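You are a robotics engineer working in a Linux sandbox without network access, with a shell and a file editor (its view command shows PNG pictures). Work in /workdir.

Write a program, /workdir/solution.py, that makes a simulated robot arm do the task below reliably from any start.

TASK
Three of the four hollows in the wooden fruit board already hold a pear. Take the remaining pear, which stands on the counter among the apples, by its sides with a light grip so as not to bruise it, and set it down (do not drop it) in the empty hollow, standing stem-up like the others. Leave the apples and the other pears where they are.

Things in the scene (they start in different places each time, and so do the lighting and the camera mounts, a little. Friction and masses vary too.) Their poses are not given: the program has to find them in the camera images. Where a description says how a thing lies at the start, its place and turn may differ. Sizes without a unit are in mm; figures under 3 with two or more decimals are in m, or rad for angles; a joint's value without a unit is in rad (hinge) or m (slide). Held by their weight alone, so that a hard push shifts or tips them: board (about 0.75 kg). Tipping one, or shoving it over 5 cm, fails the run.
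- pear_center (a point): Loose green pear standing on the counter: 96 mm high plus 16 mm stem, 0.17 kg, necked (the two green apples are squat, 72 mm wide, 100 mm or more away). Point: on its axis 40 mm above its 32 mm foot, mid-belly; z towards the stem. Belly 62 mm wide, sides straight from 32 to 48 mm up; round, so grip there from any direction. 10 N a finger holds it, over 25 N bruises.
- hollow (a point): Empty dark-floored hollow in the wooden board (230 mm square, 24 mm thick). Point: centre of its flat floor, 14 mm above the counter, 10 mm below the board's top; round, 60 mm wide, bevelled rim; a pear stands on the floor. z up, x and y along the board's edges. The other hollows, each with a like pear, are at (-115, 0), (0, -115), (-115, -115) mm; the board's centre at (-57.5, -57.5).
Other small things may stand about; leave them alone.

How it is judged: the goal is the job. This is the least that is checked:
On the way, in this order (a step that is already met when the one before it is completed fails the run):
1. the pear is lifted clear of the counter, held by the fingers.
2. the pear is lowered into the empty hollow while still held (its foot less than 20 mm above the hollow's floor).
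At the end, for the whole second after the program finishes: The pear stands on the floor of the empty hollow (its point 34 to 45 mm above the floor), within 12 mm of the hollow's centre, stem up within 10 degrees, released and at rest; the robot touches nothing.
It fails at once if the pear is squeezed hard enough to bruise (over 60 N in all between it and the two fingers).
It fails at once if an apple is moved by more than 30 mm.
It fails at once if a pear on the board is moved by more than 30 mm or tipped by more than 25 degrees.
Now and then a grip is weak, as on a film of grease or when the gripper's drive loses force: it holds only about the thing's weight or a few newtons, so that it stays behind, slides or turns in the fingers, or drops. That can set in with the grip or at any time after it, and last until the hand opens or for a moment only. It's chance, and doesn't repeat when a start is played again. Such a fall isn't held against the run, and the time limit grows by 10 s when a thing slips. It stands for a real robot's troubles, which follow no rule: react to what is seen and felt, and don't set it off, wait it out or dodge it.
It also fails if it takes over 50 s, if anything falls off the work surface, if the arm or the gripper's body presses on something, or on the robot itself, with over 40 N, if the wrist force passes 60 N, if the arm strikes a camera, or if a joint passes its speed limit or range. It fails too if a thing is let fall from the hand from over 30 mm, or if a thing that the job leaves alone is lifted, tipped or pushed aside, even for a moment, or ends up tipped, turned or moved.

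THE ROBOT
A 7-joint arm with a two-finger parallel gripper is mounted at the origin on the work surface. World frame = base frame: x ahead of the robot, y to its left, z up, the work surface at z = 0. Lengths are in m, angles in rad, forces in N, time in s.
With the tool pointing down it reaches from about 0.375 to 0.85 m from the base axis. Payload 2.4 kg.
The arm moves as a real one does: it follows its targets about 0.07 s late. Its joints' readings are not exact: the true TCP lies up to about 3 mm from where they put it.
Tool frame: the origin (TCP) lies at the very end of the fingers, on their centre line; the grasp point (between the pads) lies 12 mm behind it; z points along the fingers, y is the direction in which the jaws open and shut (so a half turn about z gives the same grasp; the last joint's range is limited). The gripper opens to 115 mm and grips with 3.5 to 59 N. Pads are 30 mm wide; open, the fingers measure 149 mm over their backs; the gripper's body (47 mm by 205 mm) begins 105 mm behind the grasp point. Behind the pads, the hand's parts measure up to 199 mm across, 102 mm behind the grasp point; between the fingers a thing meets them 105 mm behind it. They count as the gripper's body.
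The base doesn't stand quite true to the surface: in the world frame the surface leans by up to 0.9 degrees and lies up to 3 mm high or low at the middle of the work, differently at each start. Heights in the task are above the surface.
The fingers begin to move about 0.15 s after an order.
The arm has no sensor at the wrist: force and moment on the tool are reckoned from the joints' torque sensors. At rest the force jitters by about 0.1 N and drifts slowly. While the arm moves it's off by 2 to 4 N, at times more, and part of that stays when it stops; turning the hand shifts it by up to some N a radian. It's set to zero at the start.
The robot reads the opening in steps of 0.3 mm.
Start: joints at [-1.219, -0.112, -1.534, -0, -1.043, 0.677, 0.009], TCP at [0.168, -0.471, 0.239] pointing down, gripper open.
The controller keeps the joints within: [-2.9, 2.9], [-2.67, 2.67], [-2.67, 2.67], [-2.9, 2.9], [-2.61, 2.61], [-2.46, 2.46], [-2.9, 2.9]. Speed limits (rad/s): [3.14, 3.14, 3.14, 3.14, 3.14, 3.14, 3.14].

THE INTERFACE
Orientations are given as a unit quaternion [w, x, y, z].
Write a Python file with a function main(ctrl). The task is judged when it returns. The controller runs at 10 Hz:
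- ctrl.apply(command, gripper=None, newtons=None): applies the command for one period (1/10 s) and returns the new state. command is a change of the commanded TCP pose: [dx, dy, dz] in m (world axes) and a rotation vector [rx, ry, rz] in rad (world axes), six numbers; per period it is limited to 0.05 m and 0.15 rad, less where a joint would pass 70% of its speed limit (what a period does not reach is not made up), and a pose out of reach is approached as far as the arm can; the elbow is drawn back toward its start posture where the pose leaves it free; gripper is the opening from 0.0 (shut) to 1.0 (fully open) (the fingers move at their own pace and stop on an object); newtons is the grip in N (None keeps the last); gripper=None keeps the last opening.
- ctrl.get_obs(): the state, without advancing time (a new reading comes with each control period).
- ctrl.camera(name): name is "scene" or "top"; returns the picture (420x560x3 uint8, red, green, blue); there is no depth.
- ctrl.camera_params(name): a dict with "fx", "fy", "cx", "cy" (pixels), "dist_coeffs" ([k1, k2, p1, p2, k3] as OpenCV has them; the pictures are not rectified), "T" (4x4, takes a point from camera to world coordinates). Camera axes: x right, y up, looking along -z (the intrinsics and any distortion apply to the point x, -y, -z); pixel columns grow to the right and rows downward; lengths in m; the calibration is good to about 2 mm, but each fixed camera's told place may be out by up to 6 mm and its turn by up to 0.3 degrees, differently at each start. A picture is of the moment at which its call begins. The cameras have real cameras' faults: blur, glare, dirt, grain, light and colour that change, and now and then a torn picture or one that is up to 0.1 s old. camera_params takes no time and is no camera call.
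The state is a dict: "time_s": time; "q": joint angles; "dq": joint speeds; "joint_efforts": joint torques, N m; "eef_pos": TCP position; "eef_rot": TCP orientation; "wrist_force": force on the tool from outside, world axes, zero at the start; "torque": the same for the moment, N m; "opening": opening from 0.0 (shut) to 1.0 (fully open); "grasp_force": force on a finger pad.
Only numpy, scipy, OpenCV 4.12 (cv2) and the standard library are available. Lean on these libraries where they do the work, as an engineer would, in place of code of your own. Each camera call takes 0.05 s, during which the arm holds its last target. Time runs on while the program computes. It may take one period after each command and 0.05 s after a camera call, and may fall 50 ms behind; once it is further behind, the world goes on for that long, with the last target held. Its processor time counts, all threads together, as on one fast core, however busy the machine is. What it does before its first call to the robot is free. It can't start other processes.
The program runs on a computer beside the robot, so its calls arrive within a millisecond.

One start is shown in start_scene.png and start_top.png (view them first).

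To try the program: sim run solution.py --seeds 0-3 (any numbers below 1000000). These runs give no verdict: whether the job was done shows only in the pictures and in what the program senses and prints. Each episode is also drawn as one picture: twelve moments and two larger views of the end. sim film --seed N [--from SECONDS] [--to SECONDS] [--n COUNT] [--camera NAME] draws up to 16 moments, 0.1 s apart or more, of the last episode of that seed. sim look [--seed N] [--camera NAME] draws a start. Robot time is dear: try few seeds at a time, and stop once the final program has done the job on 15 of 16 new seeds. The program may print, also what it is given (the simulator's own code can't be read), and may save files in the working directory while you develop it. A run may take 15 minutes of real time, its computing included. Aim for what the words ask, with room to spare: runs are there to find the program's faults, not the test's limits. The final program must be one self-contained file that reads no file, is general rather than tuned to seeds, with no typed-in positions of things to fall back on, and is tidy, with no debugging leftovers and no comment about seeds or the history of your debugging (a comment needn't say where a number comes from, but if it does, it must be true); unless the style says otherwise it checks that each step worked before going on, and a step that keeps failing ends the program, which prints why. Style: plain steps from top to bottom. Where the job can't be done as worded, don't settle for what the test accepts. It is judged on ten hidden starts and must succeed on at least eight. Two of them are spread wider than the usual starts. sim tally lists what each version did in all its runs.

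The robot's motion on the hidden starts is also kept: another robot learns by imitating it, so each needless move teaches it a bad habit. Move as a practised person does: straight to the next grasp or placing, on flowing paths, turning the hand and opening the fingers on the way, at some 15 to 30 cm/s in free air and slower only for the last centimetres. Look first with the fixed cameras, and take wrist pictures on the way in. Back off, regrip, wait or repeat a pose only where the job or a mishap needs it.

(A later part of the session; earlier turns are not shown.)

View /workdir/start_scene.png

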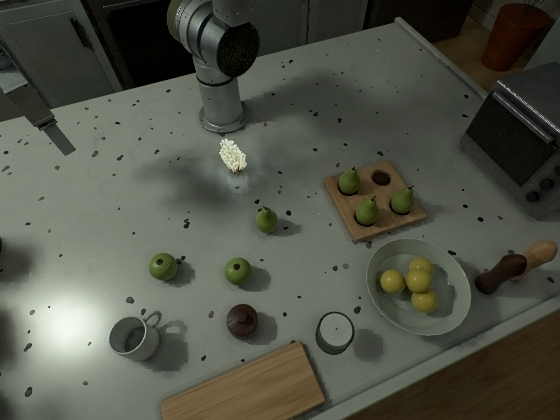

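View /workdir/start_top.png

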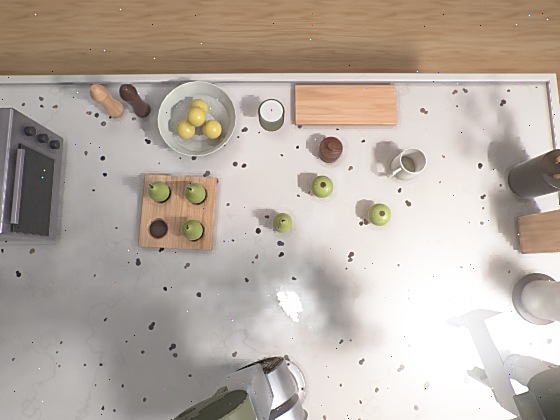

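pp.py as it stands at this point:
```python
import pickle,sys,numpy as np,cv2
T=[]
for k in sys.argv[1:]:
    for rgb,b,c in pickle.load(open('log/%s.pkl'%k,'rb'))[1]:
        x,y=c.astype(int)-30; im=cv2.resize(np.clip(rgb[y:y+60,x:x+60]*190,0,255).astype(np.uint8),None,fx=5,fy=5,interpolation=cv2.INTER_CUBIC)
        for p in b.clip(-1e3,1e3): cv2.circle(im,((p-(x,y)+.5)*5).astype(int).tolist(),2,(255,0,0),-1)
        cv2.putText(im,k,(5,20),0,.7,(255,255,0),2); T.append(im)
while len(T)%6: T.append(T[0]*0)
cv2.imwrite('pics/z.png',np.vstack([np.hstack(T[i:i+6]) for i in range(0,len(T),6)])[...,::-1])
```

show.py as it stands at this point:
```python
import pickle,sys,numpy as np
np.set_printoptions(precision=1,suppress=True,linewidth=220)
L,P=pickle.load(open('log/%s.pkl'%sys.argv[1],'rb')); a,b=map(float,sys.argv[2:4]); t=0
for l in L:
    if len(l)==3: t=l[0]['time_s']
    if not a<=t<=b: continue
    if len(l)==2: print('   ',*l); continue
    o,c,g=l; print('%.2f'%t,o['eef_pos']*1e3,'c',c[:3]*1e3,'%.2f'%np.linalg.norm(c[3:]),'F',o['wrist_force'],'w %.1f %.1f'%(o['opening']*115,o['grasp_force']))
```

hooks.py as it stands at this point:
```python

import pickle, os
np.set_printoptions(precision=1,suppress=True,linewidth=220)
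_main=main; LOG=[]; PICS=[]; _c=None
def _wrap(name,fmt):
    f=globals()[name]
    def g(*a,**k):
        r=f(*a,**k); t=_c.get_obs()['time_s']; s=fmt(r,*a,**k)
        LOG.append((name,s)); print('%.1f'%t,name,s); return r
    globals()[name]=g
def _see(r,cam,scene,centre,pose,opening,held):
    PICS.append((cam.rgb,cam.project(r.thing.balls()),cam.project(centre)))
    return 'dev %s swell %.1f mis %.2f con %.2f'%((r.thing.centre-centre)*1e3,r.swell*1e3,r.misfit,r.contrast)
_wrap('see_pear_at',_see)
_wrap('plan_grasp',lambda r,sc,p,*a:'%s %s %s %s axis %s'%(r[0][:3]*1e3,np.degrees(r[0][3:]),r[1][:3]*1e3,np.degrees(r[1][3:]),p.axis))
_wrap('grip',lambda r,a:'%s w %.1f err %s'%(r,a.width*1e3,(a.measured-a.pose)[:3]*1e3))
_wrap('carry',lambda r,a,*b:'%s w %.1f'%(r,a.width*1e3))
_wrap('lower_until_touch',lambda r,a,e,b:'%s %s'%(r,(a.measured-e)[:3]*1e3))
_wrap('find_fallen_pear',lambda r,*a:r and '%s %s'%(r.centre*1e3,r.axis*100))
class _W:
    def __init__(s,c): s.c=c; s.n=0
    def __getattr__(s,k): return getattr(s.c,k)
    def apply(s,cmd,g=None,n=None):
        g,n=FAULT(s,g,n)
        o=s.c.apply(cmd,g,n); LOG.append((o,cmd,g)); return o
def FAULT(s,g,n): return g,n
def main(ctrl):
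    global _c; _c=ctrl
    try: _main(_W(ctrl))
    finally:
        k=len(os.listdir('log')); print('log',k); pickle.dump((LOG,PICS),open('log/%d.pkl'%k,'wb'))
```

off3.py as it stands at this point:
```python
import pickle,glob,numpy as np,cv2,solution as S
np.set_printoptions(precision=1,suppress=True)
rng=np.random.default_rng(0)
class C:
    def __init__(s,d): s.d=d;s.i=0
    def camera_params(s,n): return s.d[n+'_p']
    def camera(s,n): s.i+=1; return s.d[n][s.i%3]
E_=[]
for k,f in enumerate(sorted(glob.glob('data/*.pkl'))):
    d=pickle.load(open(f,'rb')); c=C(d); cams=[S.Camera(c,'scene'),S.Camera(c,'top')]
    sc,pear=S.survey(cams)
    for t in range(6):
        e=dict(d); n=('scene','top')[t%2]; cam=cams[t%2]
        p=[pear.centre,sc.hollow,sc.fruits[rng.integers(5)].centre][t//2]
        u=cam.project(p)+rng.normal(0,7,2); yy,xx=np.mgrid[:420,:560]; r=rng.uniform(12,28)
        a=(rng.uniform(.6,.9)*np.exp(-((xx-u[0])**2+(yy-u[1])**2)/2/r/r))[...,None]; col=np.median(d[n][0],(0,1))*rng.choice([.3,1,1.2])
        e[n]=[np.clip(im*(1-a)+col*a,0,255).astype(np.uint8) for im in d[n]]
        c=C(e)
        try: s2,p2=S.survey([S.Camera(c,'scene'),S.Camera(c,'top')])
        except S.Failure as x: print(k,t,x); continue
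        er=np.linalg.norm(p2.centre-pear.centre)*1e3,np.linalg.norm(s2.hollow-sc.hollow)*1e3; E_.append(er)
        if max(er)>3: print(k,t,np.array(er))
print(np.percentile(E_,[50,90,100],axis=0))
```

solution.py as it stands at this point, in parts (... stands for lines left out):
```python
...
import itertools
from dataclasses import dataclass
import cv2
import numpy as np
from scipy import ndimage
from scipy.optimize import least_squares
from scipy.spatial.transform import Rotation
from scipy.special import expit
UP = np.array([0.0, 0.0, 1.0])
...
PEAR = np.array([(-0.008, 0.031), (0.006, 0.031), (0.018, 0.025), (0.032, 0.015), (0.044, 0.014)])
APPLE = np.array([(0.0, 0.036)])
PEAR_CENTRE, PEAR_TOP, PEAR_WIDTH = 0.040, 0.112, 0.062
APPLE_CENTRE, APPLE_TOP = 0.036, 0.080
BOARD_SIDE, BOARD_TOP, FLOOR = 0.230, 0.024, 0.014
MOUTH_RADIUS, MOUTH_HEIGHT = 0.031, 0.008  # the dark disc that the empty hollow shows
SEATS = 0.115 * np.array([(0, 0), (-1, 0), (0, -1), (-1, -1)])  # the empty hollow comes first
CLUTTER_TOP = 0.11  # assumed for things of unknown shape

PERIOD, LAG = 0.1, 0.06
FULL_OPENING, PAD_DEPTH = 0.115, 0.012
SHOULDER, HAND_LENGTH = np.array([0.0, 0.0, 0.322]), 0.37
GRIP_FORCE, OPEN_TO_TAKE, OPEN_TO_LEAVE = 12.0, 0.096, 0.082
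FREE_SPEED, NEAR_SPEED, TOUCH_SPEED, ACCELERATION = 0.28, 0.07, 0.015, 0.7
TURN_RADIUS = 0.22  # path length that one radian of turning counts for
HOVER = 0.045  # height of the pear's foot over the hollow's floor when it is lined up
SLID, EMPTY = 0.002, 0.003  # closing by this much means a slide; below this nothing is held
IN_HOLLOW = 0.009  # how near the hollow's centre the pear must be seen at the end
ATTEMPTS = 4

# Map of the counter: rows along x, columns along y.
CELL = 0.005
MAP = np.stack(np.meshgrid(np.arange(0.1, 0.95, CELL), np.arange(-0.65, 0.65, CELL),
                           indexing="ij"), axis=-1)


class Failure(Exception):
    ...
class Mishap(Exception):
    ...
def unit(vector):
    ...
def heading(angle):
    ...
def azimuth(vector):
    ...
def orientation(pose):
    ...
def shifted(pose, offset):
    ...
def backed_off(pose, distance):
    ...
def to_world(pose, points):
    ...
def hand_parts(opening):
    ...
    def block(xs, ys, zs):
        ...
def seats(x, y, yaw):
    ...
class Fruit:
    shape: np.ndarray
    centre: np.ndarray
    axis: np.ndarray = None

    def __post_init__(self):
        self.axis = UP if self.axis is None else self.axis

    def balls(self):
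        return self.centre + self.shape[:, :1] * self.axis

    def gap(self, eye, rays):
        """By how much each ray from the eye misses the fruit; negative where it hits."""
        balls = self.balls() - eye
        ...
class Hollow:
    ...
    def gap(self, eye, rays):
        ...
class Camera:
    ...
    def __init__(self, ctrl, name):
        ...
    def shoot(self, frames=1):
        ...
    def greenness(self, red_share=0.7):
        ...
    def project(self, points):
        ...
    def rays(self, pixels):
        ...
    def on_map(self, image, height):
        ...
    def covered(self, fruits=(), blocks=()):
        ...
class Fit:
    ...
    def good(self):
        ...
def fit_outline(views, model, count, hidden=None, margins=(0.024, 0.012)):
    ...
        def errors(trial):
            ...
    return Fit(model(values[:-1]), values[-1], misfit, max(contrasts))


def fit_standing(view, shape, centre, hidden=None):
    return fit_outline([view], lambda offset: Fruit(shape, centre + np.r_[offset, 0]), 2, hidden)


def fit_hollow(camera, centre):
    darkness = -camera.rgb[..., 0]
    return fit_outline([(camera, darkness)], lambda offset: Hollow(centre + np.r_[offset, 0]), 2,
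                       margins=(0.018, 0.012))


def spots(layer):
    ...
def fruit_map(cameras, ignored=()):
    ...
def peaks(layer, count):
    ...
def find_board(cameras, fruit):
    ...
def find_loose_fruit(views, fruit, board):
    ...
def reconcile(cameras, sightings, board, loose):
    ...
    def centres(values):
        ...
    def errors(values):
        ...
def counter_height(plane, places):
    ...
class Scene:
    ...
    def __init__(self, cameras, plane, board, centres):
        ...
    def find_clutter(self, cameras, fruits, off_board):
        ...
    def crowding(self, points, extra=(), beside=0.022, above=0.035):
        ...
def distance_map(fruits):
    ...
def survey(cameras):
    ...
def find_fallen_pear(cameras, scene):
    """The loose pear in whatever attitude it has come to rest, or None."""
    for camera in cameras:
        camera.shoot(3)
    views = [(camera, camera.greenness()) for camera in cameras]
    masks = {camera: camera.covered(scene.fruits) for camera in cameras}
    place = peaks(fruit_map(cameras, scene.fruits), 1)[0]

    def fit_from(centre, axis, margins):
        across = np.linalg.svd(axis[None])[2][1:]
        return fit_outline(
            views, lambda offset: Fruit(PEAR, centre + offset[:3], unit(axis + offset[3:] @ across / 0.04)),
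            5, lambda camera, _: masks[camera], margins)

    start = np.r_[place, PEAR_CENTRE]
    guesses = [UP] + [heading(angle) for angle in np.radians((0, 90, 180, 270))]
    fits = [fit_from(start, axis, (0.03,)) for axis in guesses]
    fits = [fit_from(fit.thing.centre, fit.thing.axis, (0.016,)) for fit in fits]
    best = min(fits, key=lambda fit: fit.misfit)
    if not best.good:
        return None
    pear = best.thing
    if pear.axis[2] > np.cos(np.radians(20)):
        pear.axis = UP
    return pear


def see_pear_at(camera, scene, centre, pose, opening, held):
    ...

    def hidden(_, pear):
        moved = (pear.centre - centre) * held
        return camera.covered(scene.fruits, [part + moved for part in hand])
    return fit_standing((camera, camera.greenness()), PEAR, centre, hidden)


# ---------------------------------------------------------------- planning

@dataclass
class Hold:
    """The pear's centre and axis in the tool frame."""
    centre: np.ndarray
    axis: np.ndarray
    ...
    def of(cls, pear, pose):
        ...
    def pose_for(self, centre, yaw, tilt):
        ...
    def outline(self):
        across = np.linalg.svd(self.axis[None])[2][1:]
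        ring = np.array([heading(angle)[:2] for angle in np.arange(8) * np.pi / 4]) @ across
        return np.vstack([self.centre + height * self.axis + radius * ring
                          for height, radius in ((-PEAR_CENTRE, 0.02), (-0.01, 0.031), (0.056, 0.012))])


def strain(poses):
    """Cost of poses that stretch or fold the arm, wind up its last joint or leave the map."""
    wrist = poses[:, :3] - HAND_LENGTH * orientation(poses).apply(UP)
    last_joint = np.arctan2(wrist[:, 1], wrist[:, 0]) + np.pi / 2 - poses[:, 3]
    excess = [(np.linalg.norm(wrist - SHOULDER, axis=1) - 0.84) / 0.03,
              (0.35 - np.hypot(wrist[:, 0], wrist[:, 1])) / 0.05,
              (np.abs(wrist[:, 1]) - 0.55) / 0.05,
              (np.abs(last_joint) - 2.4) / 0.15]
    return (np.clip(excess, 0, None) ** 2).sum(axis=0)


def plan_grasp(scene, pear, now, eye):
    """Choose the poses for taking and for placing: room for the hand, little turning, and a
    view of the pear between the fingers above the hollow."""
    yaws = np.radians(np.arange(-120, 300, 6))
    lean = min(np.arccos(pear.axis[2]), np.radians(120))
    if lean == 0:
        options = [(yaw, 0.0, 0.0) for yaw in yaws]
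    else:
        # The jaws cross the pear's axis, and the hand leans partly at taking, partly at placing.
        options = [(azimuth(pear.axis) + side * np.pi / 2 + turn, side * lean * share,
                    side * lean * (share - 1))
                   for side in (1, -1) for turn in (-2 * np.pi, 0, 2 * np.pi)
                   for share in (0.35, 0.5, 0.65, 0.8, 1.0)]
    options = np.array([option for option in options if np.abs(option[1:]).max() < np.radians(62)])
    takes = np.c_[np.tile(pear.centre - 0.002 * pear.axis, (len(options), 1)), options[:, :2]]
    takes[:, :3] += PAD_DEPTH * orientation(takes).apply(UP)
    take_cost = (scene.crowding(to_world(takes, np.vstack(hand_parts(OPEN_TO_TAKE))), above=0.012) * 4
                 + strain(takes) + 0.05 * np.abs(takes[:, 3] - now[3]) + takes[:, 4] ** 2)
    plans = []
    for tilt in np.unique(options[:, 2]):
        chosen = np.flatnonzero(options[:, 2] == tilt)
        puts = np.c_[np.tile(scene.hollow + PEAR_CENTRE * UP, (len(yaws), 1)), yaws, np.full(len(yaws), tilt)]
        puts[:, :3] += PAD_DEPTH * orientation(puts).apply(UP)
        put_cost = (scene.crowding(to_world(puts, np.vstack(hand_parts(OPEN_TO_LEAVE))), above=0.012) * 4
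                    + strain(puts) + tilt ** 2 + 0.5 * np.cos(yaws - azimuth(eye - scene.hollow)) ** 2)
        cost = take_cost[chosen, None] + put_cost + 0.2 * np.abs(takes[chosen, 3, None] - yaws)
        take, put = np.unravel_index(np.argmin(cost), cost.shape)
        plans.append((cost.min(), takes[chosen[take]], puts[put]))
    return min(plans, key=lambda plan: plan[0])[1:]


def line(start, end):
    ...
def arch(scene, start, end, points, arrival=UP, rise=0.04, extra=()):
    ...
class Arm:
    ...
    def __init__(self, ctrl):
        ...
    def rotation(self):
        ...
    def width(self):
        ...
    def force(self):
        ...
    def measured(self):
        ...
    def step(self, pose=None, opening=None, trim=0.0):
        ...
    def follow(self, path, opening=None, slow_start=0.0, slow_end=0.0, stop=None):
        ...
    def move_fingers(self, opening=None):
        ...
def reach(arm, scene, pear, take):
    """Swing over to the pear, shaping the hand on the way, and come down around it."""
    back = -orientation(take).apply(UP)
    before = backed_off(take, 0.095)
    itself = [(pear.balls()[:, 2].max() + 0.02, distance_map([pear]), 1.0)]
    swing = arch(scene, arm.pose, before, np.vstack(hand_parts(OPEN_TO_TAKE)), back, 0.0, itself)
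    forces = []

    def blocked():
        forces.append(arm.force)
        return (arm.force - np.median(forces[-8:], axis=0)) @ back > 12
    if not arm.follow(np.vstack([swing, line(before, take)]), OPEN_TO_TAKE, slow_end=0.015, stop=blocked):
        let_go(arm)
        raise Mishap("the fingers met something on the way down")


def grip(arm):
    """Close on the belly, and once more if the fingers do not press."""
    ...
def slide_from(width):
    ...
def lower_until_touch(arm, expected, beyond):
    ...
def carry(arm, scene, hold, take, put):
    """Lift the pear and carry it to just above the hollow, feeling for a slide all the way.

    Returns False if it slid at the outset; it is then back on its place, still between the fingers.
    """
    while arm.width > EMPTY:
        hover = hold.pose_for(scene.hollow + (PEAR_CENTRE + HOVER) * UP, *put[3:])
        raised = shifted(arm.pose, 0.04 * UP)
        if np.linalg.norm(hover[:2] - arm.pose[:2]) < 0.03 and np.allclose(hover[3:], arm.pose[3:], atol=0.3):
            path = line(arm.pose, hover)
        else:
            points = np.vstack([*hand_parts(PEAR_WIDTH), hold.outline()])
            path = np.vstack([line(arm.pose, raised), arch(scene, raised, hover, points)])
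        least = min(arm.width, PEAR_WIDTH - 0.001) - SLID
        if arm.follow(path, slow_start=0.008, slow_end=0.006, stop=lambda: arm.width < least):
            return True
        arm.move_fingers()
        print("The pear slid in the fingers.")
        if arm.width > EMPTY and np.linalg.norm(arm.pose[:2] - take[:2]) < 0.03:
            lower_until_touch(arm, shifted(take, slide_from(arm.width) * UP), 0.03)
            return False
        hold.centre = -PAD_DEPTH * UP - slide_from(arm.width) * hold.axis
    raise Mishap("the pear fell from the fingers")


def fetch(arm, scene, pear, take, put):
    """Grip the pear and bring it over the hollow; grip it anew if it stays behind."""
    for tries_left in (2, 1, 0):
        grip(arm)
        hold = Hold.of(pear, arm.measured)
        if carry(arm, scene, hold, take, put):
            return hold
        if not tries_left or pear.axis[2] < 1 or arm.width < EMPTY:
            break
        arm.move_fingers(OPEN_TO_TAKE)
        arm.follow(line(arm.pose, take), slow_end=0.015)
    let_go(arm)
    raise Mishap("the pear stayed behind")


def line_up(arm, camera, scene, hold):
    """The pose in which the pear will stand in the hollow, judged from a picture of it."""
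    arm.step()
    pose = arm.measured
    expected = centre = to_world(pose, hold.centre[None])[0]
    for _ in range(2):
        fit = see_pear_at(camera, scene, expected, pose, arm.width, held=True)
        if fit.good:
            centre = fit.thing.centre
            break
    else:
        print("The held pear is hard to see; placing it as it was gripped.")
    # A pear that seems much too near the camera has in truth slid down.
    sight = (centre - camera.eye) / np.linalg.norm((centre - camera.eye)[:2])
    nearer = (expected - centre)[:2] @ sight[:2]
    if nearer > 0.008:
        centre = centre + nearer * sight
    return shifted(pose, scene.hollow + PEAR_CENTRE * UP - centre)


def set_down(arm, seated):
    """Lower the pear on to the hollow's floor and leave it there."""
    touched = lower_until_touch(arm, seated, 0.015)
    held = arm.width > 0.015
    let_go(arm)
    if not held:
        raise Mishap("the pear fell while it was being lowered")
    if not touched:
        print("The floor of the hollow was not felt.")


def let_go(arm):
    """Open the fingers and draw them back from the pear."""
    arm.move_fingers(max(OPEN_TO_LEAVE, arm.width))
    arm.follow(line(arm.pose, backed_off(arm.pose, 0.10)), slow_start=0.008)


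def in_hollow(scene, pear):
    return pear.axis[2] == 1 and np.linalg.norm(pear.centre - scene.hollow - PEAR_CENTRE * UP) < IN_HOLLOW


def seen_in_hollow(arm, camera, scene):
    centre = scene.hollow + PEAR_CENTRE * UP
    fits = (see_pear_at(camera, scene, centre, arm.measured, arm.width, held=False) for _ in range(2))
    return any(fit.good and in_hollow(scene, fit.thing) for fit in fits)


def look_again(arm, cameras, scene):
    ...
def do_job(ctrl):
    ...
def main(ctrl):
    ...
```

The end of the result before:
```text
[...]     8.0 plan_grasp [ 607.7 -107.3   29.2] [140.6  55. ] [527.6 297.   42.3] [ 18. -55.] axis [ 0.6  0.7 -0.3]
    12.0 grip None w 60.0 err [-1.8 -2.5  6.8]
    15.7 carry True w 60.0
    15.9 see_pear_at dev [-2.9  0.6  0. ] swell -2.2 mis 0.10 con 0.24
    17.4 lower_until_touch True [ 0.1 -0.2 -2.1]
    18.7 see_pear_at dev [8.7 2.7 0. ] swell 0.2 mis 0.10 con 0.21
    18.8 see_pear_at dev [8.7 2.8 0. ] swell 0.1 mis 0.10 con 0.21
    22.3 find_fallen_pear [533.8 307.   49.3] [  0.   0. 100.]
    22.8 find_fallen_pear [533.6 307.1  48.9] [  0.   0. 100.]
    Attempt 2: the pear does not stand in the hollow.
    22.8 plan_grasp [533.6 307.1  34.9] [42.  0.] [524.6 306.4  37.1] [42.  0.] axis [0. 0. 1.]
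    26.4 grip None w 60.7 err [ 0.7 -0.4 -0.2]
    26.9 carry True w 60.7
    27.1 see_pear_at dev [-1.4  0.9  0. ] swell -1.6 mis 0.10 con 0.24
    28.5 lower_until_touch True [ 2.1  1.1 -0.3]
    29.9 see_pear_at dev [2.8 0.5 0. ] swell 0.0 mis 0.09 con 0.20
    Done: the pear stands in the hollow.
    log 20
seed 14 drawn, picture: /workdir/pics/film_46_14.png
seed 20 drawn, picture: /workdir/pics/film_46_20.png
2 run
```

```bash
cd /workdir; python3 pp.py 18 19 21 20; python3 show.py 18 4.1 7.7;  python3 show.py 19 4.4 6; python3 show.py 21 11.3 13.3; python3 show.py 21 20 21.5;  python3 show.py 20 11.2 12.3; sim film --seed 13 --from 4.4 --to 6 --n 8
```

View /workdir/pics/z.png

View /workdir/pics/film_44_13.png

View /workdir/pics/film_46_14.png

```text
4.10 [506.  -55.9  25. ] c [0. 0. 0.] 0.00 F [-2.1  0.7 -1.4] w 70.3 0.0
4.20 [505.3 -56.1  24.7] c [0. 0. 0.] 0.00 F [-2.8  0.8 -2.4] w 60.7 12.0
    grip None w 60.7 err [ 0.7 -1.8 -0.5]
4.30 [505.6 -56.1  24.7] c [0.  0.  3.2] 0.00 F [-1.3  1.  -2.4] w 60.7 12.0
4.40 [504.5 -55.8  25.3] c [0.  0.  6.9] 0.00 F [ 0.3  0.4 -3.7] w 60.7 12.0
4.50 [501.1 -55.2  33.6] c [ 0.   0.  11.8] 0.00 F [-3.9  2.3 -3.9] w 62.6 0.0
4.60 [504.7 -55.6  50.6] c [ 0.   0.  16.9] 0.00 F [-3.   0.6 -1.8] w 63.9 0.0
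4.70 [507.7 -55.7  69.6] c [ 2.6  6.8 12.3] 0.00 F [-1.8 -0.1 -0.1] w 61.3 0.0
4.80 [511.2 -46.5  81.6] c [ 5.7 16.8 10. ] 0.00 F [-4.2 -3.7 -0.9] w 50.7 0.1
4.90 [517.6 -30.1  90.4] c [-0.3  1.  -0.2] 0.00 F [-1.9  3.7  0.9] w 38.5 0.0
5.00 [515.  -30.7  88.3] c [0. 0. 0.] 0.00 F [-1.6  0.1 -0.4] w 26.0 0.1
5.10 [515.1 -30.8  88. ] c [0. 0. 0.] 0.00 F [-1.1 -0.7 -1. ] w 21.5 9.9
5.20 [514.7 -29.9  87.6] c [0. 0. 0.] 0.00 F [-1.8  1.1  2.6] w 21.5 10.9
5.30 [514.9 -30.8  87.6] c [-2.6 -6.9 -1.5] 0.00 F [-1.2  3.6  8.3] w 21.5 12.4
5.40 [516.  -35.3  87.6] c [-0.3  0.6 -0.4] 0.00 F [ 1.   0.6 19. ] w 21.5 14.9
    lower_until_touch True [11.5 19.1 -3.6]
    carry False w 21.5
5.50 [515.6 -33.6  87.4] c [0.  0.  2.2] 0.00 F [-0.1  4.  18.4] w 21.5 15.0
5.60 [514.  -34.6  86.7] c [0. 0. 0.] 0.00 F [-0.2  0.   4.8] w 24.1 1.7
5.70 [509.2 -35.2  83.7] c [0. 0. 0.] 0.00 F [-2.1 -0.1 -2. ] w 35.0 0.0
5.80 [510.7 -35.2  84.8] c [0. 0. 0.] 0.00 F [-1.5  0.6 -0.3] w 46.9 0.1
5.90 [509.9 -35.8  84.4] c [0. 0. 0.] 0.00 F [-2.  -0.2 -1.2] w 59.4 0.1
6.00 [510.4 -36.4  85.3] c [0. 0. 0.] 0.00 F [-0.8  0.9 -0.2] w 71.6 0.0
6.10 [510.4 -36.7  85.7] c [0. 0. 0.] 0.00 F [0.  1.3 0.3] w 84.1 0.0
6.20 [510.5 -37.   86. ] c [0. 0. 0.] 0.00 F [-0.8  1.1  0.1] w 94.1 0.0
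6.30 [510.3 -37.1  85.9] c [0. 0. 0.] 0.00 F [-0.8  0.7 -0.3] w 95.7 0.0
6.40 [509.9 -37.3  85.4] c [-0.3 -0.8 -2.7] 0.00 F [0.5 0.6 0.4] w 96.0 0.0
6.50 [508.4 -38.5  82.4] c [-0.8 -2.3 -8. ] 0.00 F [-2.   0.3  0.3] w 96.0 0.0
6.60 [510.1 -41.6  73.8] c [ -1.4  -3.8 -13.4] 0.00 F [-0.8 -1.   1.5] w 96.0 0.0
6.70 [507.  -45.6  57.6] c [ -1.5  -4.  -14.3] 0.00 F [-1.5  0.2  1. ] w 96.0 0.0
6.80 [503.5 -49.1  42.5] c [-0.7 -2.5 -9. ] 0.00 F [-0.4  0.1 -0.5] w 96.0 0.0
6.90 [504.  -51.3  35. ] c [-0.  -1.6 -5.5] 0.00 F [-1.9  1.1 -0.2] w 96.0 0.0
7.00 [506.1 -52.9  31.1] c [-0.3 -1.6 -5.5] 0.00 F [0.6 2.1 1.4] w 96.0 0.0
7.10 [505.2 -54.2  26.4] c [-0.5 -0.7 -2.7] 0.00 F [-0.8  0.2  0.8] w 96.0 0.0
7.20 [504.1 -54.5  24.3] c [-0.1  0.1  0.1] 0.00 F [-1.8 -0.  -0.4] w 96.0 0.0
7.30 [505.2 -54.5  24.9] c [0. 0. 0.] 0.00 F [-2.5  0.2  0.6] w 93.4 0.0
7.40 [504.4 -54.5  24.4] c [0. 0. 0.] 0.00 F [-2.7 -0.1  0.5] w 82.5 0.0
7.50 [504.8 -54.7  24.8] c [0. 0. 0.] 0.00 F [-3.2 -1.5  1.2] w 70.3 0.2
7.60 [504.6 -54.5  24.5] c [0. 0. 0.] 0.00 F [-1.9 -0.3 -0.7] w 60.7 12.0
    grip None w 60.7 err [ 0.  -0.1 -0.6]
7.70 [504.7 -54.6  24.5] c [0.  0.  3.2] 0.00 F [-1.8 -1.  -0.8] w 60.7 12.0
4.45 [711.4 -10.3  25.5] c [0. 0. 0.] 0.00 F [ 2.4 -0.8  1.5] w 70.3 0.0
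4.55 [711.9 -10.4  25.9] c [0. 0. 0.] 0.00 F [1.9 0.  3.8] w 61.0 12.0
    grip None w 61.0 err [ 1.6 -2.5  0.5]
4.65 [711.9 -10.3  25.9] c [0.  0.  3.2] 0.00 F [ 2.3 -0.4  3.1] w 61.0 12.0
4.75 [710.3  -9.8  26. ] c [0.  0.  7.3] 0.00 F [ 2.8  0.  -1.1] w 61.0 12.0
4.85 [704.5  -9.5  31.2] c [ 0.   0.  12.7] 0.00 F [ 1.3  1.  -2.3] w 62.6 0.2
4.95 [709.1  -9.6  50.5] c [-0.   0.  17.1] 0.00 F [ 2.5 -0.6 -1. ] w 63.9 0.0
5.05 [712.2  -9.6  72.1] c [-4.3  6.7 13.5] 0.00 F [ 3.  -1.   1.3] w 61.3 0.0
5.15 [706.4  -3.1  86.5] c [-10.8  14.9  10.8] 0.00 F [ 4.3 -2.5  0.5] w 50.7 0.0
5.25 [699.5  13.6  98.2] c [-0.8  1.4 -0.7] 0.00 F [-2.7  2.8  3.4] w 38.5 0.0
5.35 [696.9  12.3  94.7] c [0. 0. 0.] 0.00 F [ 1.9 -0.7 -0.1] w 26.0 0.0
5.45 [694.9  13.7  92.1] c [0. 0. 0.] 0.00 F [ 0.5 -0.7  2. ] w 13.8 0.8
5.55 [695.2  12.4  92.4] c [0. 0. 0.] 0.00 F [ 1.  -2.4  7.5] w 2.6 3.7
5.65 [696.   13.4  92.4] c [0. 0. 0.] 0.00 F [ 2.  -0.5  7.6] w 0.3 3.6
5.75 [696.   12.6  92.4] c [0. 0. 0.] 0.00 F [ 2.6 -1.2  7.8] w 0.3 3.6
5.85 [695.9  13.2  92.4] c [-0.3 -0.2  3.4] 0.00 F [2.2 0.7 8.5] w 0.3 3.7
5.95 [693.9  12.7  92.4] c [-1.4 -1.3  9.6] 0.00 F [2.1 0.2 3.1] w 3.2 1.3
11.39 [616.5 182.1 134.4] c [ 12.8  15.6 -15.8] 0.08 F [0.1 2.  1.6] w 96.0 0.0
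11.49 [611.3 189.7 113.8] c [  8.2   6.9 -17.1] 0.06 F [0.  0.5 0.7] w 96.0 0.0
11.59 [607.7 190.3  93.9] c [  1.9  -2.3 -16.4] 0.03 F [ 0.9  3.4 -0.8] w 96.0 0.0
11.69 [599.7 183.2  81.2] c [ -4.2 -10.1 -15.4] 0.01 F [ 6.3 -1.1 34.6] w 96.0 14.8
11.79 [607.7 177.7  73.9] c [11.3  3.6  0.2] 0.00 F [ 4.8 -1.1 -7.9] w 96.0 0.0
11.89 [613.  181.   76.3] c [0. 0. 0.] 0.00 F [0.4 1.6 2.3] w 96.0 0.0
11.99 [610.4 179.   69.2] c [0. 0. 0.] 0.00 F [-0.6  0.5 -4.8] w 96.0 0.0
12.09 [612.9 178.9  75.3] c [2.1 1.9 2. ] 0.00 F [ 0.3  0.3 -1.4] w 96.0 0.0
12.19 [613.8 181.8  80.4] c [4.6 4.1 4.4] 0.00 F [-0.6  1.8 -3.3] w 96.0 0.0
12.29 [612.6 179.8  87. ] c [8.2 7.3 7.7] 0.00 F [ 0.1 -0.7 -1. ] w 96.0 0.0
12.39 [610.6 182.6  96.7] c [12.4 11.  11.8] 0.00 F [ 0.5 -0.2 -3.1] w 96.0 0.0
12.49 [609.4 189.  117.6] c [27.1 18.9 12.7] 0.01 F [-0.2  1.4 -1.6] w 96.0 0.0
12.59 [607.6 194.4 135.8] c [24.6 15.8  7.5] 0.01 F [ 0.5 -0.2  0.1] w 96.0 0.0
12.69 [602.4 197.4 145.5] c [23.1 13.2  2.5] 0.01 F [-0.1  1.4 -1. ] w 96.0 0.0
12.79 [596.9 196.7 151.9] c [21.4 10.3 -1.7] 0.01 F [-1.7  2.8  1.9] w 96.0 0.0
12.89 [594.6 196.1 154.2] c [20.9  9.1 -0.5] 0.01 F [ 0.1  1.2 -1.1] w 96.0 0.0
12.99 [597.4 199.1 156. ] c [-0.3 -0.4  9.9] 0.00 F [ 0.4  1.4 -1. ] w 96.0 0.0
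13.09 [594.5 196.2 161.1] c [-1.1 -1.7 16.6] 0.01 F [-0.5  1.5 -4.4] w 96.0 0.0
13.19 [593.  194.3 178.3] c [-3.2 -4.8 22.5] 0.02 F [-0.5  2.1 -4. ] w 96.0 0.0
13.29 [595.3 195.  211. ] c [17.4  0.4 22. ] 0.03 F [-0.2  1.2 -0. ] w 96.0 0.0
20.02 [599.9 165.4  57.1] c [ -5.2  -9.  -10.9] 0.00 F [0.2 1.2 0.6] w 96.0 0.0
20.12 [596.  157.8  48.9] c [-3.6 -6.1 -9.6] 0.00 F [0.4 0.9 0.3] w 96.0 0.0
20.22 [591.3 152.1  37.4] c [-1.  -3.2 -6.3] 0.00 F [ 1.3  0.5 -1.3] w 96.0 0.0
20.32 [590.4 149.8  33. ] c [-0.1 -2.2 -4.1] 0.00 F [-0.9  0.8  0.5] w 96.0 0.3
20.42 [589.2 149.1  31.6] c [ 0.9 -1.  -2.5] 0.00 F [0.9 3.3 6.8] w 96.0 3.5
20.52 [592.2 148.5  28.5] c [ 2.7  0.4 -0.8] 0.00 F [ 0.3  2.1 -1.7] w 96.0 0.0
20.62 [593.  146.8  25.4] c [0. 0. 0.] 0.00 F [ 0.1  0.7 -1.2] w 93.4 0.0
20.72 [593.5 146.6  27.7] c [0. 0. 0.] 0.00 F [ 0.2  2.3 -1.6] w 82.5 0.0
20.82 [596.3 145.9  31.7] c [0. 0. 0.] 0.00 F [-0.7  0.7 -1.2] w 70.3 0.3
20.92 [596.9 145.7  32.7] c [0. 0. 0.] 0.00 F [-0.8  0.9 -2.8] w 64.2 12.0
    grip None w 64.2 err [-6.4 -5.   6.8]
21.02 [597.1 145.4  34.5] c [0.  0.  3.3] 0.00 F [-0.   0.8 -2.1] w 64.2 12.0
21.12 [596.6 143.8  37.9] c [0.  0.  7.6] 0.00 F [ 0.4  1.1 -2.4] w 64.2 12.0
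21.22 [594.7 143.3  44.6] c [ 0.   0.  13.3] 0.00 F [-0.7  0.7 -5.3] w 64.2 12.0
21.32 [595.3 144.4  61.9] c [-0.1  0.1 19.8] 0.00 F [ 0.4  0.8 -5.5] w 64.2 12.0
21.42 [597.2 146.2  86.2] c [ 0.7  2.8 24.8] 0.01 F [-0.  -0.2 -4.2] w 60.0 11.9
11.23 [622.4 -90.9  47.9] c [-8.  -9.3 -9.1] 0.00 F [-0.2 -4.   4.3] w 96.0 0.0
11.33 [615.2 -98.7  39.6] c [-4.5 -5.2 -5.4] 0.00 F [ 0.8 -3.4  4.9] w 96.0 0.0
11.43 [ 611.  -103.3   35.6] c [-3.2 -3.8 -3.9] 0.00 F [ 0.1 -4.7  2.4] w 96.0 0.0
11.53 [ 609.  -107.2   35.4] c [-1.7 -2.1 -2.4] 0.00 F [ 0.2 -3.9  4.2] w 96.0 0.0
11.63 [ 608.3 -109.4   36. ] c [-0.1  0.2 -1. ] 0.00 F [ 0.6 -2.8  4.1] w 96.0 0.0
11.73 [ 607.9 -109.3   35.7] c [0. 0. 0.] 0.00 F [ 1.1 -2.9  3.8] w 93.4 0.0
11.83 [ 607.1 -109.5   35.7] c [0. 0. 0.] 0.00 F [ 0.2 -3.7  3.2] w 82.5 0.0
11.93 [ 606.7 -109.8   35.9] c [0. 0. 0.] 0.00 F [-0.2 -3.7  3.5] w 70.3 0.0
12.03 [ 605.9 -109.7   36. ] c [0. 0. 0.] 0.00 F [-0.2 -5.1  3.7] w 60.0 12.0
    grip None w 60.0 err [-1.8 -2.5  6.8]
12.13 [ 607.3 -110.    36.2] c [0.  0.  3.4] 0.00 F [ 0.8 -5.8  1.3] w 60.0 12.0
12.23 [ 606.3 -109.5   39.6] c [0.  0.  7.6] 0.00 F [-1.3 -5.3 -0.7] w 60.0 12.0
picture: /workdir/pics/part_0_13.png
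```

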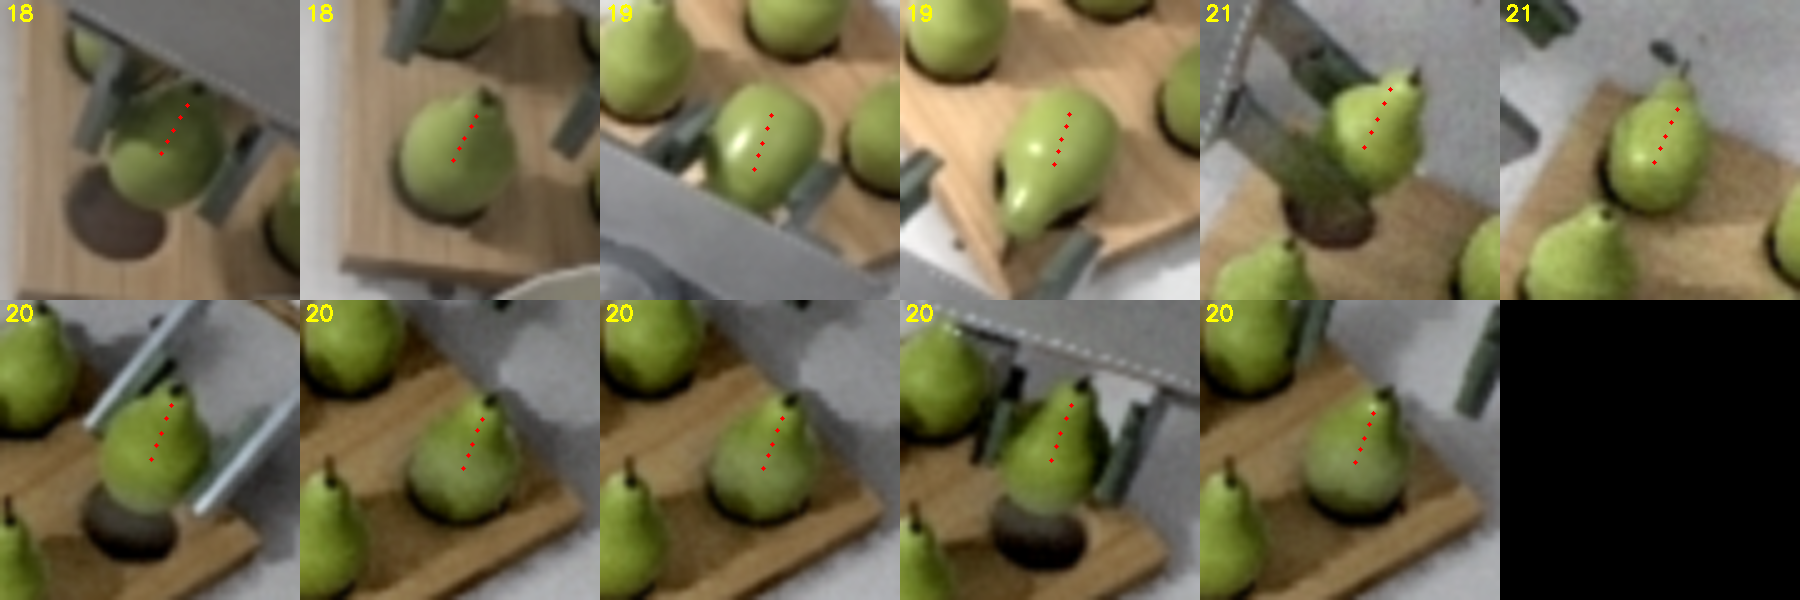

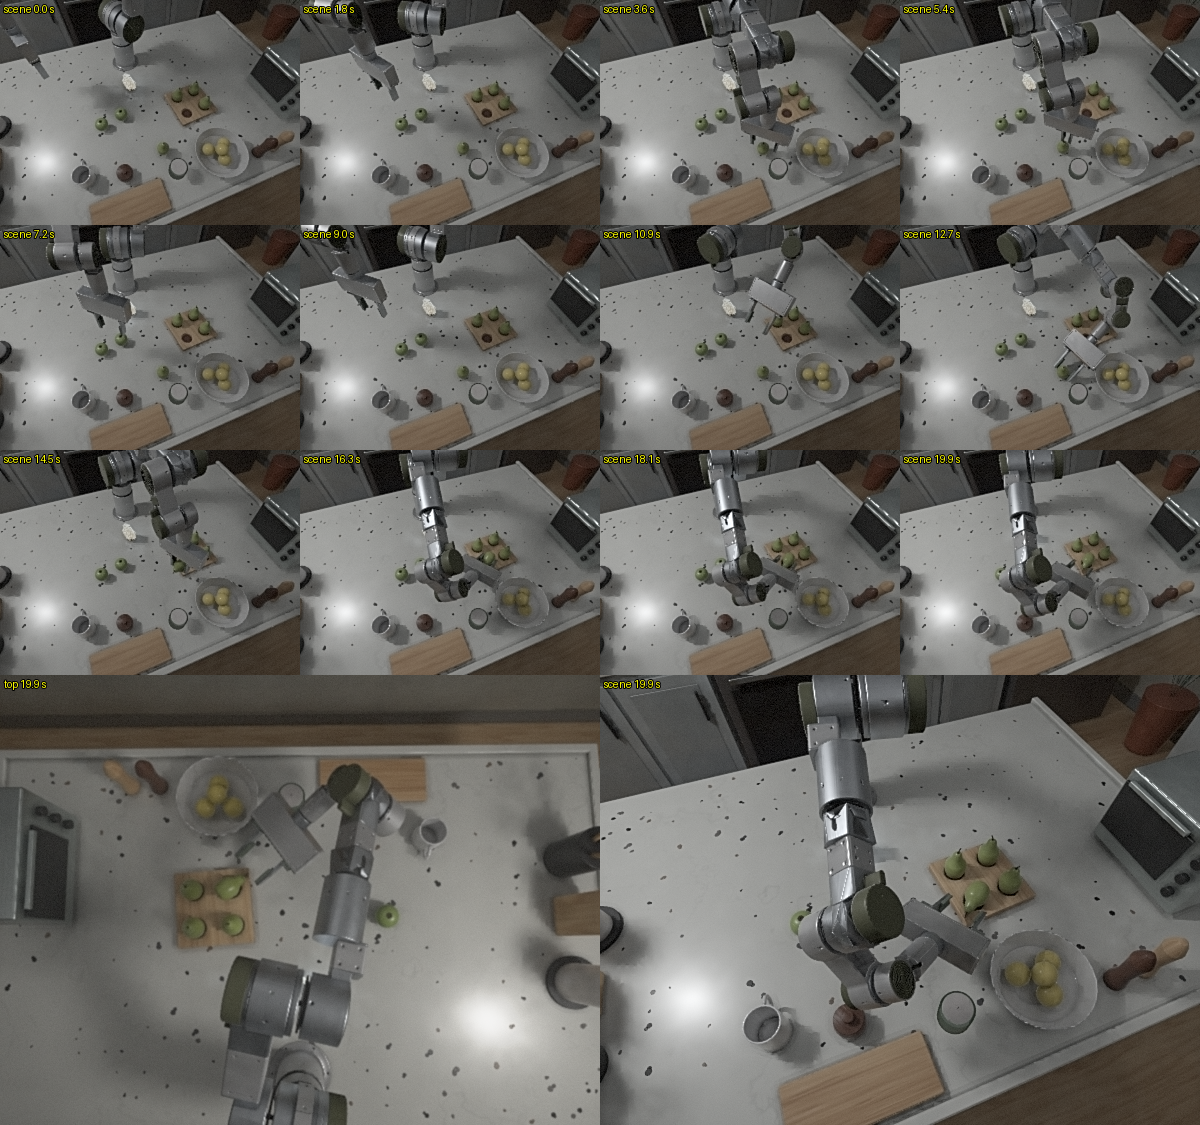

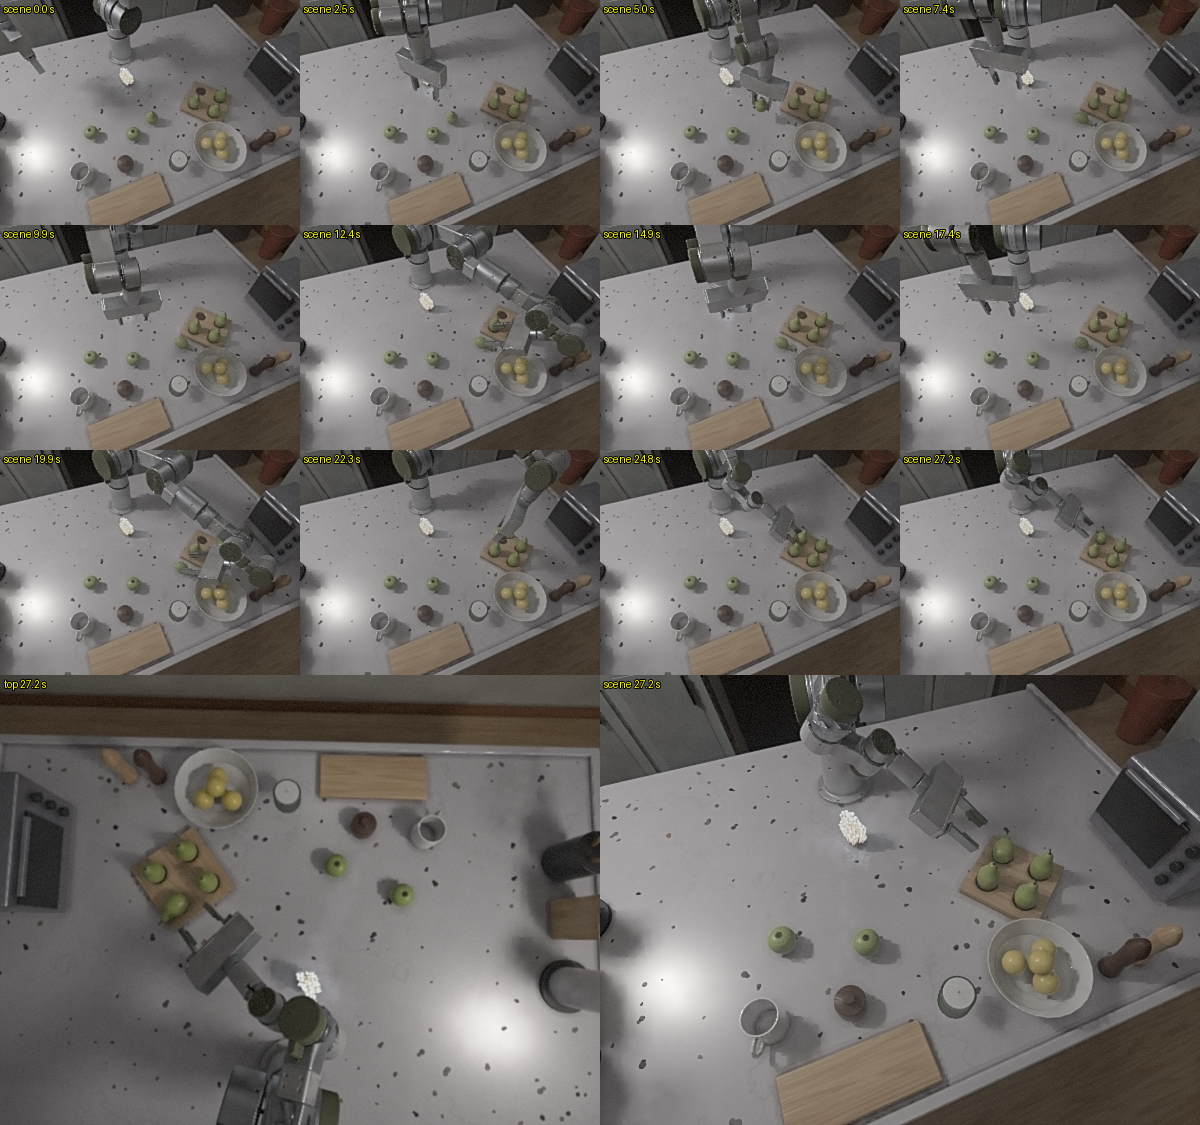

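```bash
cd /workdir; python3 - <<'E'
s=open('solution.py').read()
def rep(a,b):
    global s
    assert a in s,a
    s=s.replace(a,b)
def between(a,b,new):
    global s
    i=s.index(a); j=s.index(b,i); s=s[:i]+new+s[j:]
rep('''def fit_hollow(''','''def fit_leaning(views, pear, shifts, hidden, margins=(0.024, 0.012)):
    """Fit a pear whose axis is free, and its centre along the first `shifts` world axes."""
    across = np.linalg.svd(pear.axis[None])[2][1:]

    def model(offset):
        return Fruit(PEAR, pear.centre + offset[2:] @ np.eye(3)[:shifts],
                     unit(pear.axis + offset[:2] @ across / PEAR_CENTRE))
    return fit_outline(views, model, 2 + shifts, hidden, margins)


def fit_hollow(''')
rep('''    def balls(self):''','''    @property
    def lean(self):
        return np.arccos(self.axis[2].clip(-1, 1))

    def balls(self):''')
between('    place = peaks(fruit_map(cameras, scene.fruits)','# ---------------------------------------------------------------- planning','''    centre = np.r_[peaks(fruit_map(cameras, scene.fruits), 1)[0], PEAR_CENTRE]

    def hidden(camera, _):
        return masks[camera]
    standing = fit_outline(views, lambda offset: Fruit(PEAR, centre + offset), 3, hidden, (0.03, 0.016))
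    guesses = [standing.thing] + [Fruit(PEAR, centre, heading(angle)) for angle in np.arange(4) * np.pi / 2]
    fits = [fit_leaning(views, guess, 3, hidden, (0.03, 0.016)) for guess in guesses]
    # Seen from above, a standing pear has much the outline of one on its stem, which cannot be.
    fits = [fit for fit in fits if fit.thing.lean < np.radians(130)]
    best = min(fits, key=lambda fit: fit.misfit, default=standing)
    if best.thing.lean < UPRIGHT or standing.misfit < 1.1 * best.misfit:
        best = standing
    return best.thing if best.good else None


def see_pear_at(camera, scene, centre, pose, opening, held):
    """Fit the more or less upright pear near `centre` in a new picture, looking past the hand."""
    camera.shoot()
    view = camera, camera.greenness()
    hand = [to_world(pose, part) for part in hand_parts(opening)]

    def hidden(_, pear):
        moved = (pear.centre - centre) * held
        return camera.covered(scene.fruits, [part + moved for part in hand])
    standing = fit_standing(view, PEAR, centre, hidden)
    leaning = fit_leaning([view], standing.thing, 2, hidden, (0.016,))
    return leaning if leaning.thing.lean > UPRIGHT and leaning.misfit < 0.92 * standing.misfit else standing


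''')
rep("lean = min(np.arccos(pear.axis[2]), np.radians(120))","lean = min(pear.lean, np.radians(120))")
rep("for share in (0.35, 0.5, 0.65, 0.8, 1.0)]","for share in (0.3, 0.4, 0.5, 0.65, 0.8, 1.0)]")
rep("    options = np.array([option for option in options if np.abs(option[1:]).max() < np.radians(62)])",
    "    options = np.array([option for option in options if np.abs(option[1:]).max() < np.radians(78)])")
rep('''    take_cost = (scene.crowding(to_world(takes, np.vstack(hand_parts(OPEN_TO_TAKE))), above=0.012) * 4
                 + strain(takes) + 0.05 * np.abs(takes[:, 3] - now[3]) + takes[:, 4] ** 2)
''','''    take_cost = awkwardness(scene, takes, OPEN_TO_TAKE) + 0.05 * np.abs(takes[:, 3] - now[3])
''')
rep('''        put_cost = (scene.crowding(to_world(puts, np.vstack(hand_parts(OPEN_TO_LEAVE))), above=0.012) * 4
                    + strain(puts) + tilt ** 2 + 0.5 * np.cos(yaws - azimuth(eye - scene.hollow)) ** 2)
''','''        put_cost = awkwardness(scene, puts, OPEN_TO_LEAVE) + 0.5 * np.cos(yaws - azimuth(eye - scene.hollow)) ** 2
''')
between('def strain(','def plan_grasp','''def awkwardness(scene, poses, opening):
    """Cost of poses that crowd something, lean the hand far, stretch or fold the arm, wind up
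    its last joint or take the wrist off the map."""
    back = -orientation(poses).apply(UP)
    wrist = poses[:, :3] + HAND_LENGTH * back
    underside = [wrist + 0.1 * heading(angle) - 0.06 * UP for angle in np.arange(8) * np.pi / 4]
    underside += [wrist - distance * back - 0.05 * UP for distance in (0.0, 0.07, 0.14)]
    points = np.hstack([to_world(poses, np.vstack(hand_parts(opening))), np.stack(underside, axis=1)])
    last_joint = np.arctan2(wrist[:, 1], wrist[:, 0]) + np.pi / 2 - poses[:, 3]
    excess = [(np.linalg.norm(wrist + BACK_OFF * back - SHOULDER, axis=1) - 0.85) / 0.025,
              (0.35 - np.hypot(wrist[:, 0], wrist[:, 1])) / 0.05,
              (np.abs(wrist[:, 1]) - 0.55) / 0.05,
              (np.abs(last_joint) - 2.4) / 0.15,
              (0.008 + counter_height(scene.plane, points) - points[..., 2]).max(axis=1) / 0.004,
              np.abs(poses[:, 4])]
    return 4 * scene.crowding(points, above=0.012) + (np.clip(excess, 0, None) ** 2).sum(axis=0)


''')
rep("backed_off(take, 0.095)","backed_off(take, BACK_OFF)"); rep("backed_off(arm.pose, 0.10)","backed_off(arm.pose, BACK_OFF)")
rep("HOVER = 0.045","BACK_OFF = 0.10  # straight stretch on which the fingers pass the pear\nHOVER = 0.045")
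rep("ATTEMPTS = 4\n","UPRIGHT = np.radians(8)\nATTEMPTS = 4\n")
rep('''        raise Mishap("the fingers met something on the way down")
''','''        raise Mishap("the fingers met something on the way down")
    for _ in range(5):
        if np.linalg.norm(arm.measured - take) > 0.006:
            arm.step(trim=0.4)
''')
rep('''        if arm.width > EMPTY and np.linalg.norm(arm.pose[:2] - take[:2]) < 0.03:''','''        if np.linalg.norm(arm.pose[:2] - take[:2]) < 0.03:''')
rep("pear.axis[2] < 1 or","pear.lean > 0 or")
rep('''        arm.follow(line(arm.pose, take), slow_end=0.015)
''','''        above = np.r_[take[:2], arm.pose[2] - 0.01, take[3:]]
        arm.follow(np.vstack([line(arm.pose, above), line(above, take)]), slow_end=0.015)
''')
between('def line_up(','def set_down','''def line_up(arm, camera, scene, hold):
    """The pose in which the pear will stand in the hollow, judged from a picture of it."""
    arm.step()
    pose = arm.measured
    expected = to_world(pose, hold.centre[None])[0]
    fits = (see_pear_at(camera, scene, expected, pose, arm.width, held=True) for _ in range(2))
    pear = next((fit.thing for fit in fits if fit.good), None)
    if pear is None:
        print("The held pear is hard to see; placing it as it was gripped.")
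        pear = Fruit(PEAR, expected)

    # A pear that seems much too near the camera has in truth slid down.
    sight = (pear.centre - camera.eye) / np.linalg.norm((pear.centre - camera.eye)[:2])
    nearer = (expected - pear.centre)[:2] @ sight[:2]
    if nearer > 0.008:
        pear.centre = pear.centre + nearer * sight

    # A pear that has turned between the pads is righted by leaning the hand.
    hold = Hold.of(pear, pose)
    turned = np.arcsin(np.cross(UP, pear.axis) @ heading(pose[3]))
    tilt = pose[4] - turned.clip(-0.5, 0.5)
    if tilt != pose[4]:
        arm.follow(line(arm.pose, hold.pose_for(pear.centre, pose[3], tilt)))
    return hold.pose_for(scene.hollow + PEAR_CENTRE * UP, pose[3], tilt)


''')
rep("return pear.axis[2] == 1 and np","return pear.lean < UPRIGHT and np")
rep("return any(fit.good and in_hollow","return any(fit.good and fit.misfit < 0.18 and in_hollow")
open('solution.py','w').write(s)
h=open('hooks.py').read()
h=h.replace("con %.2f'%(","con %.2f lean %.0f'%(").replace("r.misfit,r.contrast)","r.misfit,r.contrast,np.degrees(r.thing.lean))")
h=h.replace("class _W","_wrap('fit_leaning',lambda r,v,*a:'lean %.1f mis %.3f'%(np.degrees(r.thing.lean),r.misfit)) if 0 else None\nclass _W")
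open('hooks.py','w').write(h)
E
cat > off4.py <<'E'
import pickle,glob,numpy as np,time,solution as S
np.set_printoptions(precision=1,suppress=True,linewidth=200)
class C:
    def __init__(s,d): s.d=d;s.i=0
    def camera_params(s,n): return s.d[n+'_p']
    def camera(s,n): s.i+=1; return s.d[n][s.i%3]
for k,f in enumerate(sorted(glob.glob('data/*.pkl'))):
    c=C(pickle.load(open(f,'rb'))); cams=[S.Camera(c,'scene'),S.Camera(c,'top')]
    sc,pear=S.survey(cams); t=time.time(); p=S.find_fallen_pear(cams,sc); t=time.time()-t
    o=[]
    for fr in sc.fruits[:3]:
        v=cams[0],cams[0].greenness(); a=S.fit_standing(v,S.PEAR,fr.centre); b=S.fit_leaning([v],a.thing,2,None,(.016,)); o.append('%.0f/%.2f/%.2f'%(np.degrees(b.thing.lean),b.misfit/a.misfit,a.misfit))
    print(k,'%.2f'%t,(p.centre-pear.centre)*1e3,np.degrees(p.lean).round(),o)
E
OMP_NUM_THREADS=1 python3 off4.py
```

```text
0 0.45 [-0.5 -0.1 -1.4] 0.0 ['1/0.95/0.09', '9/0.98/0.14', '7/1.02/0.12']
1 0.41 [-1.1 -0.1 -4. ] 0.0 ['4/0.88/0.11', '12/0.80/0.13', '10/0.83/0.13']
2 0.50 [-1.4 -1.3 -5. ] 0.0 ['6/1.06/0.11', '8/0.82/0.11', '9/0.99/0.12']
3 0.53 [-0.2  0.1 -1.5] 21.0 ['7/0.99/0.12', '2/0.94/0.08', '2/1.00/0.09']
4 0.73 [-1.  -0.4 -3.8] 0.0 ['2/0.94/0.08', '5/0.98/0.12', '7/1.01/0.12']
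5 0.67 [-0.7 -0.3 -4.7] 0.0 ['4/1.00/0.11', '3/0.96/0.09', '3/0.96/0.11']
6 0.64 [-0.5 -0.2 -2.4] 0.0 ['7/0.96/0.12', '4/0.88/0.09', '8/0.94/0.12']
7 0.51 [-1.2 -0.5 -3.5] 0.0 ['2/1.04/0.10', '4/1.05/0.12', '4/1.04/0.13']
8 0.54 [-0.5 -0.2 -2.1] 0.0 ['4/1.00/0.10', '7/0.92/0.10', '4/0.86/0.08']
9 0.58 [-0.5 -0.1 -3.3] 0.0 ['3/1.05/0.12', '6/1.00/0.13', '2/0.94/0.09']
10 0.50 [-0.6 -0.1 -3.4] 0.0 ['3/0.90/0.09', '7/1.00/0.13', '8/1.02/0.14']
11 0.49 [-2.2 -1.  -4.1] 0.0 ['3/0.92/0.09', '5/0.94/0.11', '8/0.95/0.12']
12 0.45 [-0.6  0.1 -3. ] 0.0 ['5/0.89/0.10', '4/0.96/0.13', '7/0.94/0.12']
13 0.48 [-0.2  0.3 -2.8] 0.0 ['5/1.01/0.12', '4/1.01/0.12', '5/0.98/0.13']
14 0.48 [-0.5  0.3 -3. ] 0.0 ['4/0.91/0.10', '9/0.97/0.11', '4/1.16/0.11']
15 0.77 [-0.6  0.2 -3. ] 0.0 ['3/0.92/0.10', '7/0.89/0.12', '7/0.96/0.13']
16 0.72 [-0.5 -0.6 -5.2] 0.0 ['5/0.99/0.13', '4/0.95/0.12', '5/0.96/0.14']
17 0.68 [-1.  -0.6 -3.8] 0.0 ['4/0.95/0.09', '2/0.93/0.08', '4/0.94/0.10']
18 0.73 [-1.  -0.3 -3.9] 0.0 ['1/0.94/0.10', '3/0.93/0.10', '4/0.96/0.10']
19 0.66 [-0.8  0.1 -2.8] 0.0 ['1/0.96/0.08', '4/0.98/0.11', '5/1.00/0.12']
20 0.48 [-0.1 -0.1 -0.5] 0.0 ['3/0.97/0.10', '2/0.93/0.08', '1/0.99/0.10']
21 0.63 [-0.5 -0.2 -2.4] 0.0 ['3/0.92/0.09', '5/0.93/0.11', '5/0.94/0.11']
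22 0.52 [-0.6 -0.2 -2.5] 0.0 ['6/0.94/0.10', '4/0.88/0.08', '4/0.87/0.08']
23 0.58 [-0.1 -0.3  0.2] 0.0 ['3/0.92/0.12', '8/0.86/0.14', '7/0.88/0.13']
```

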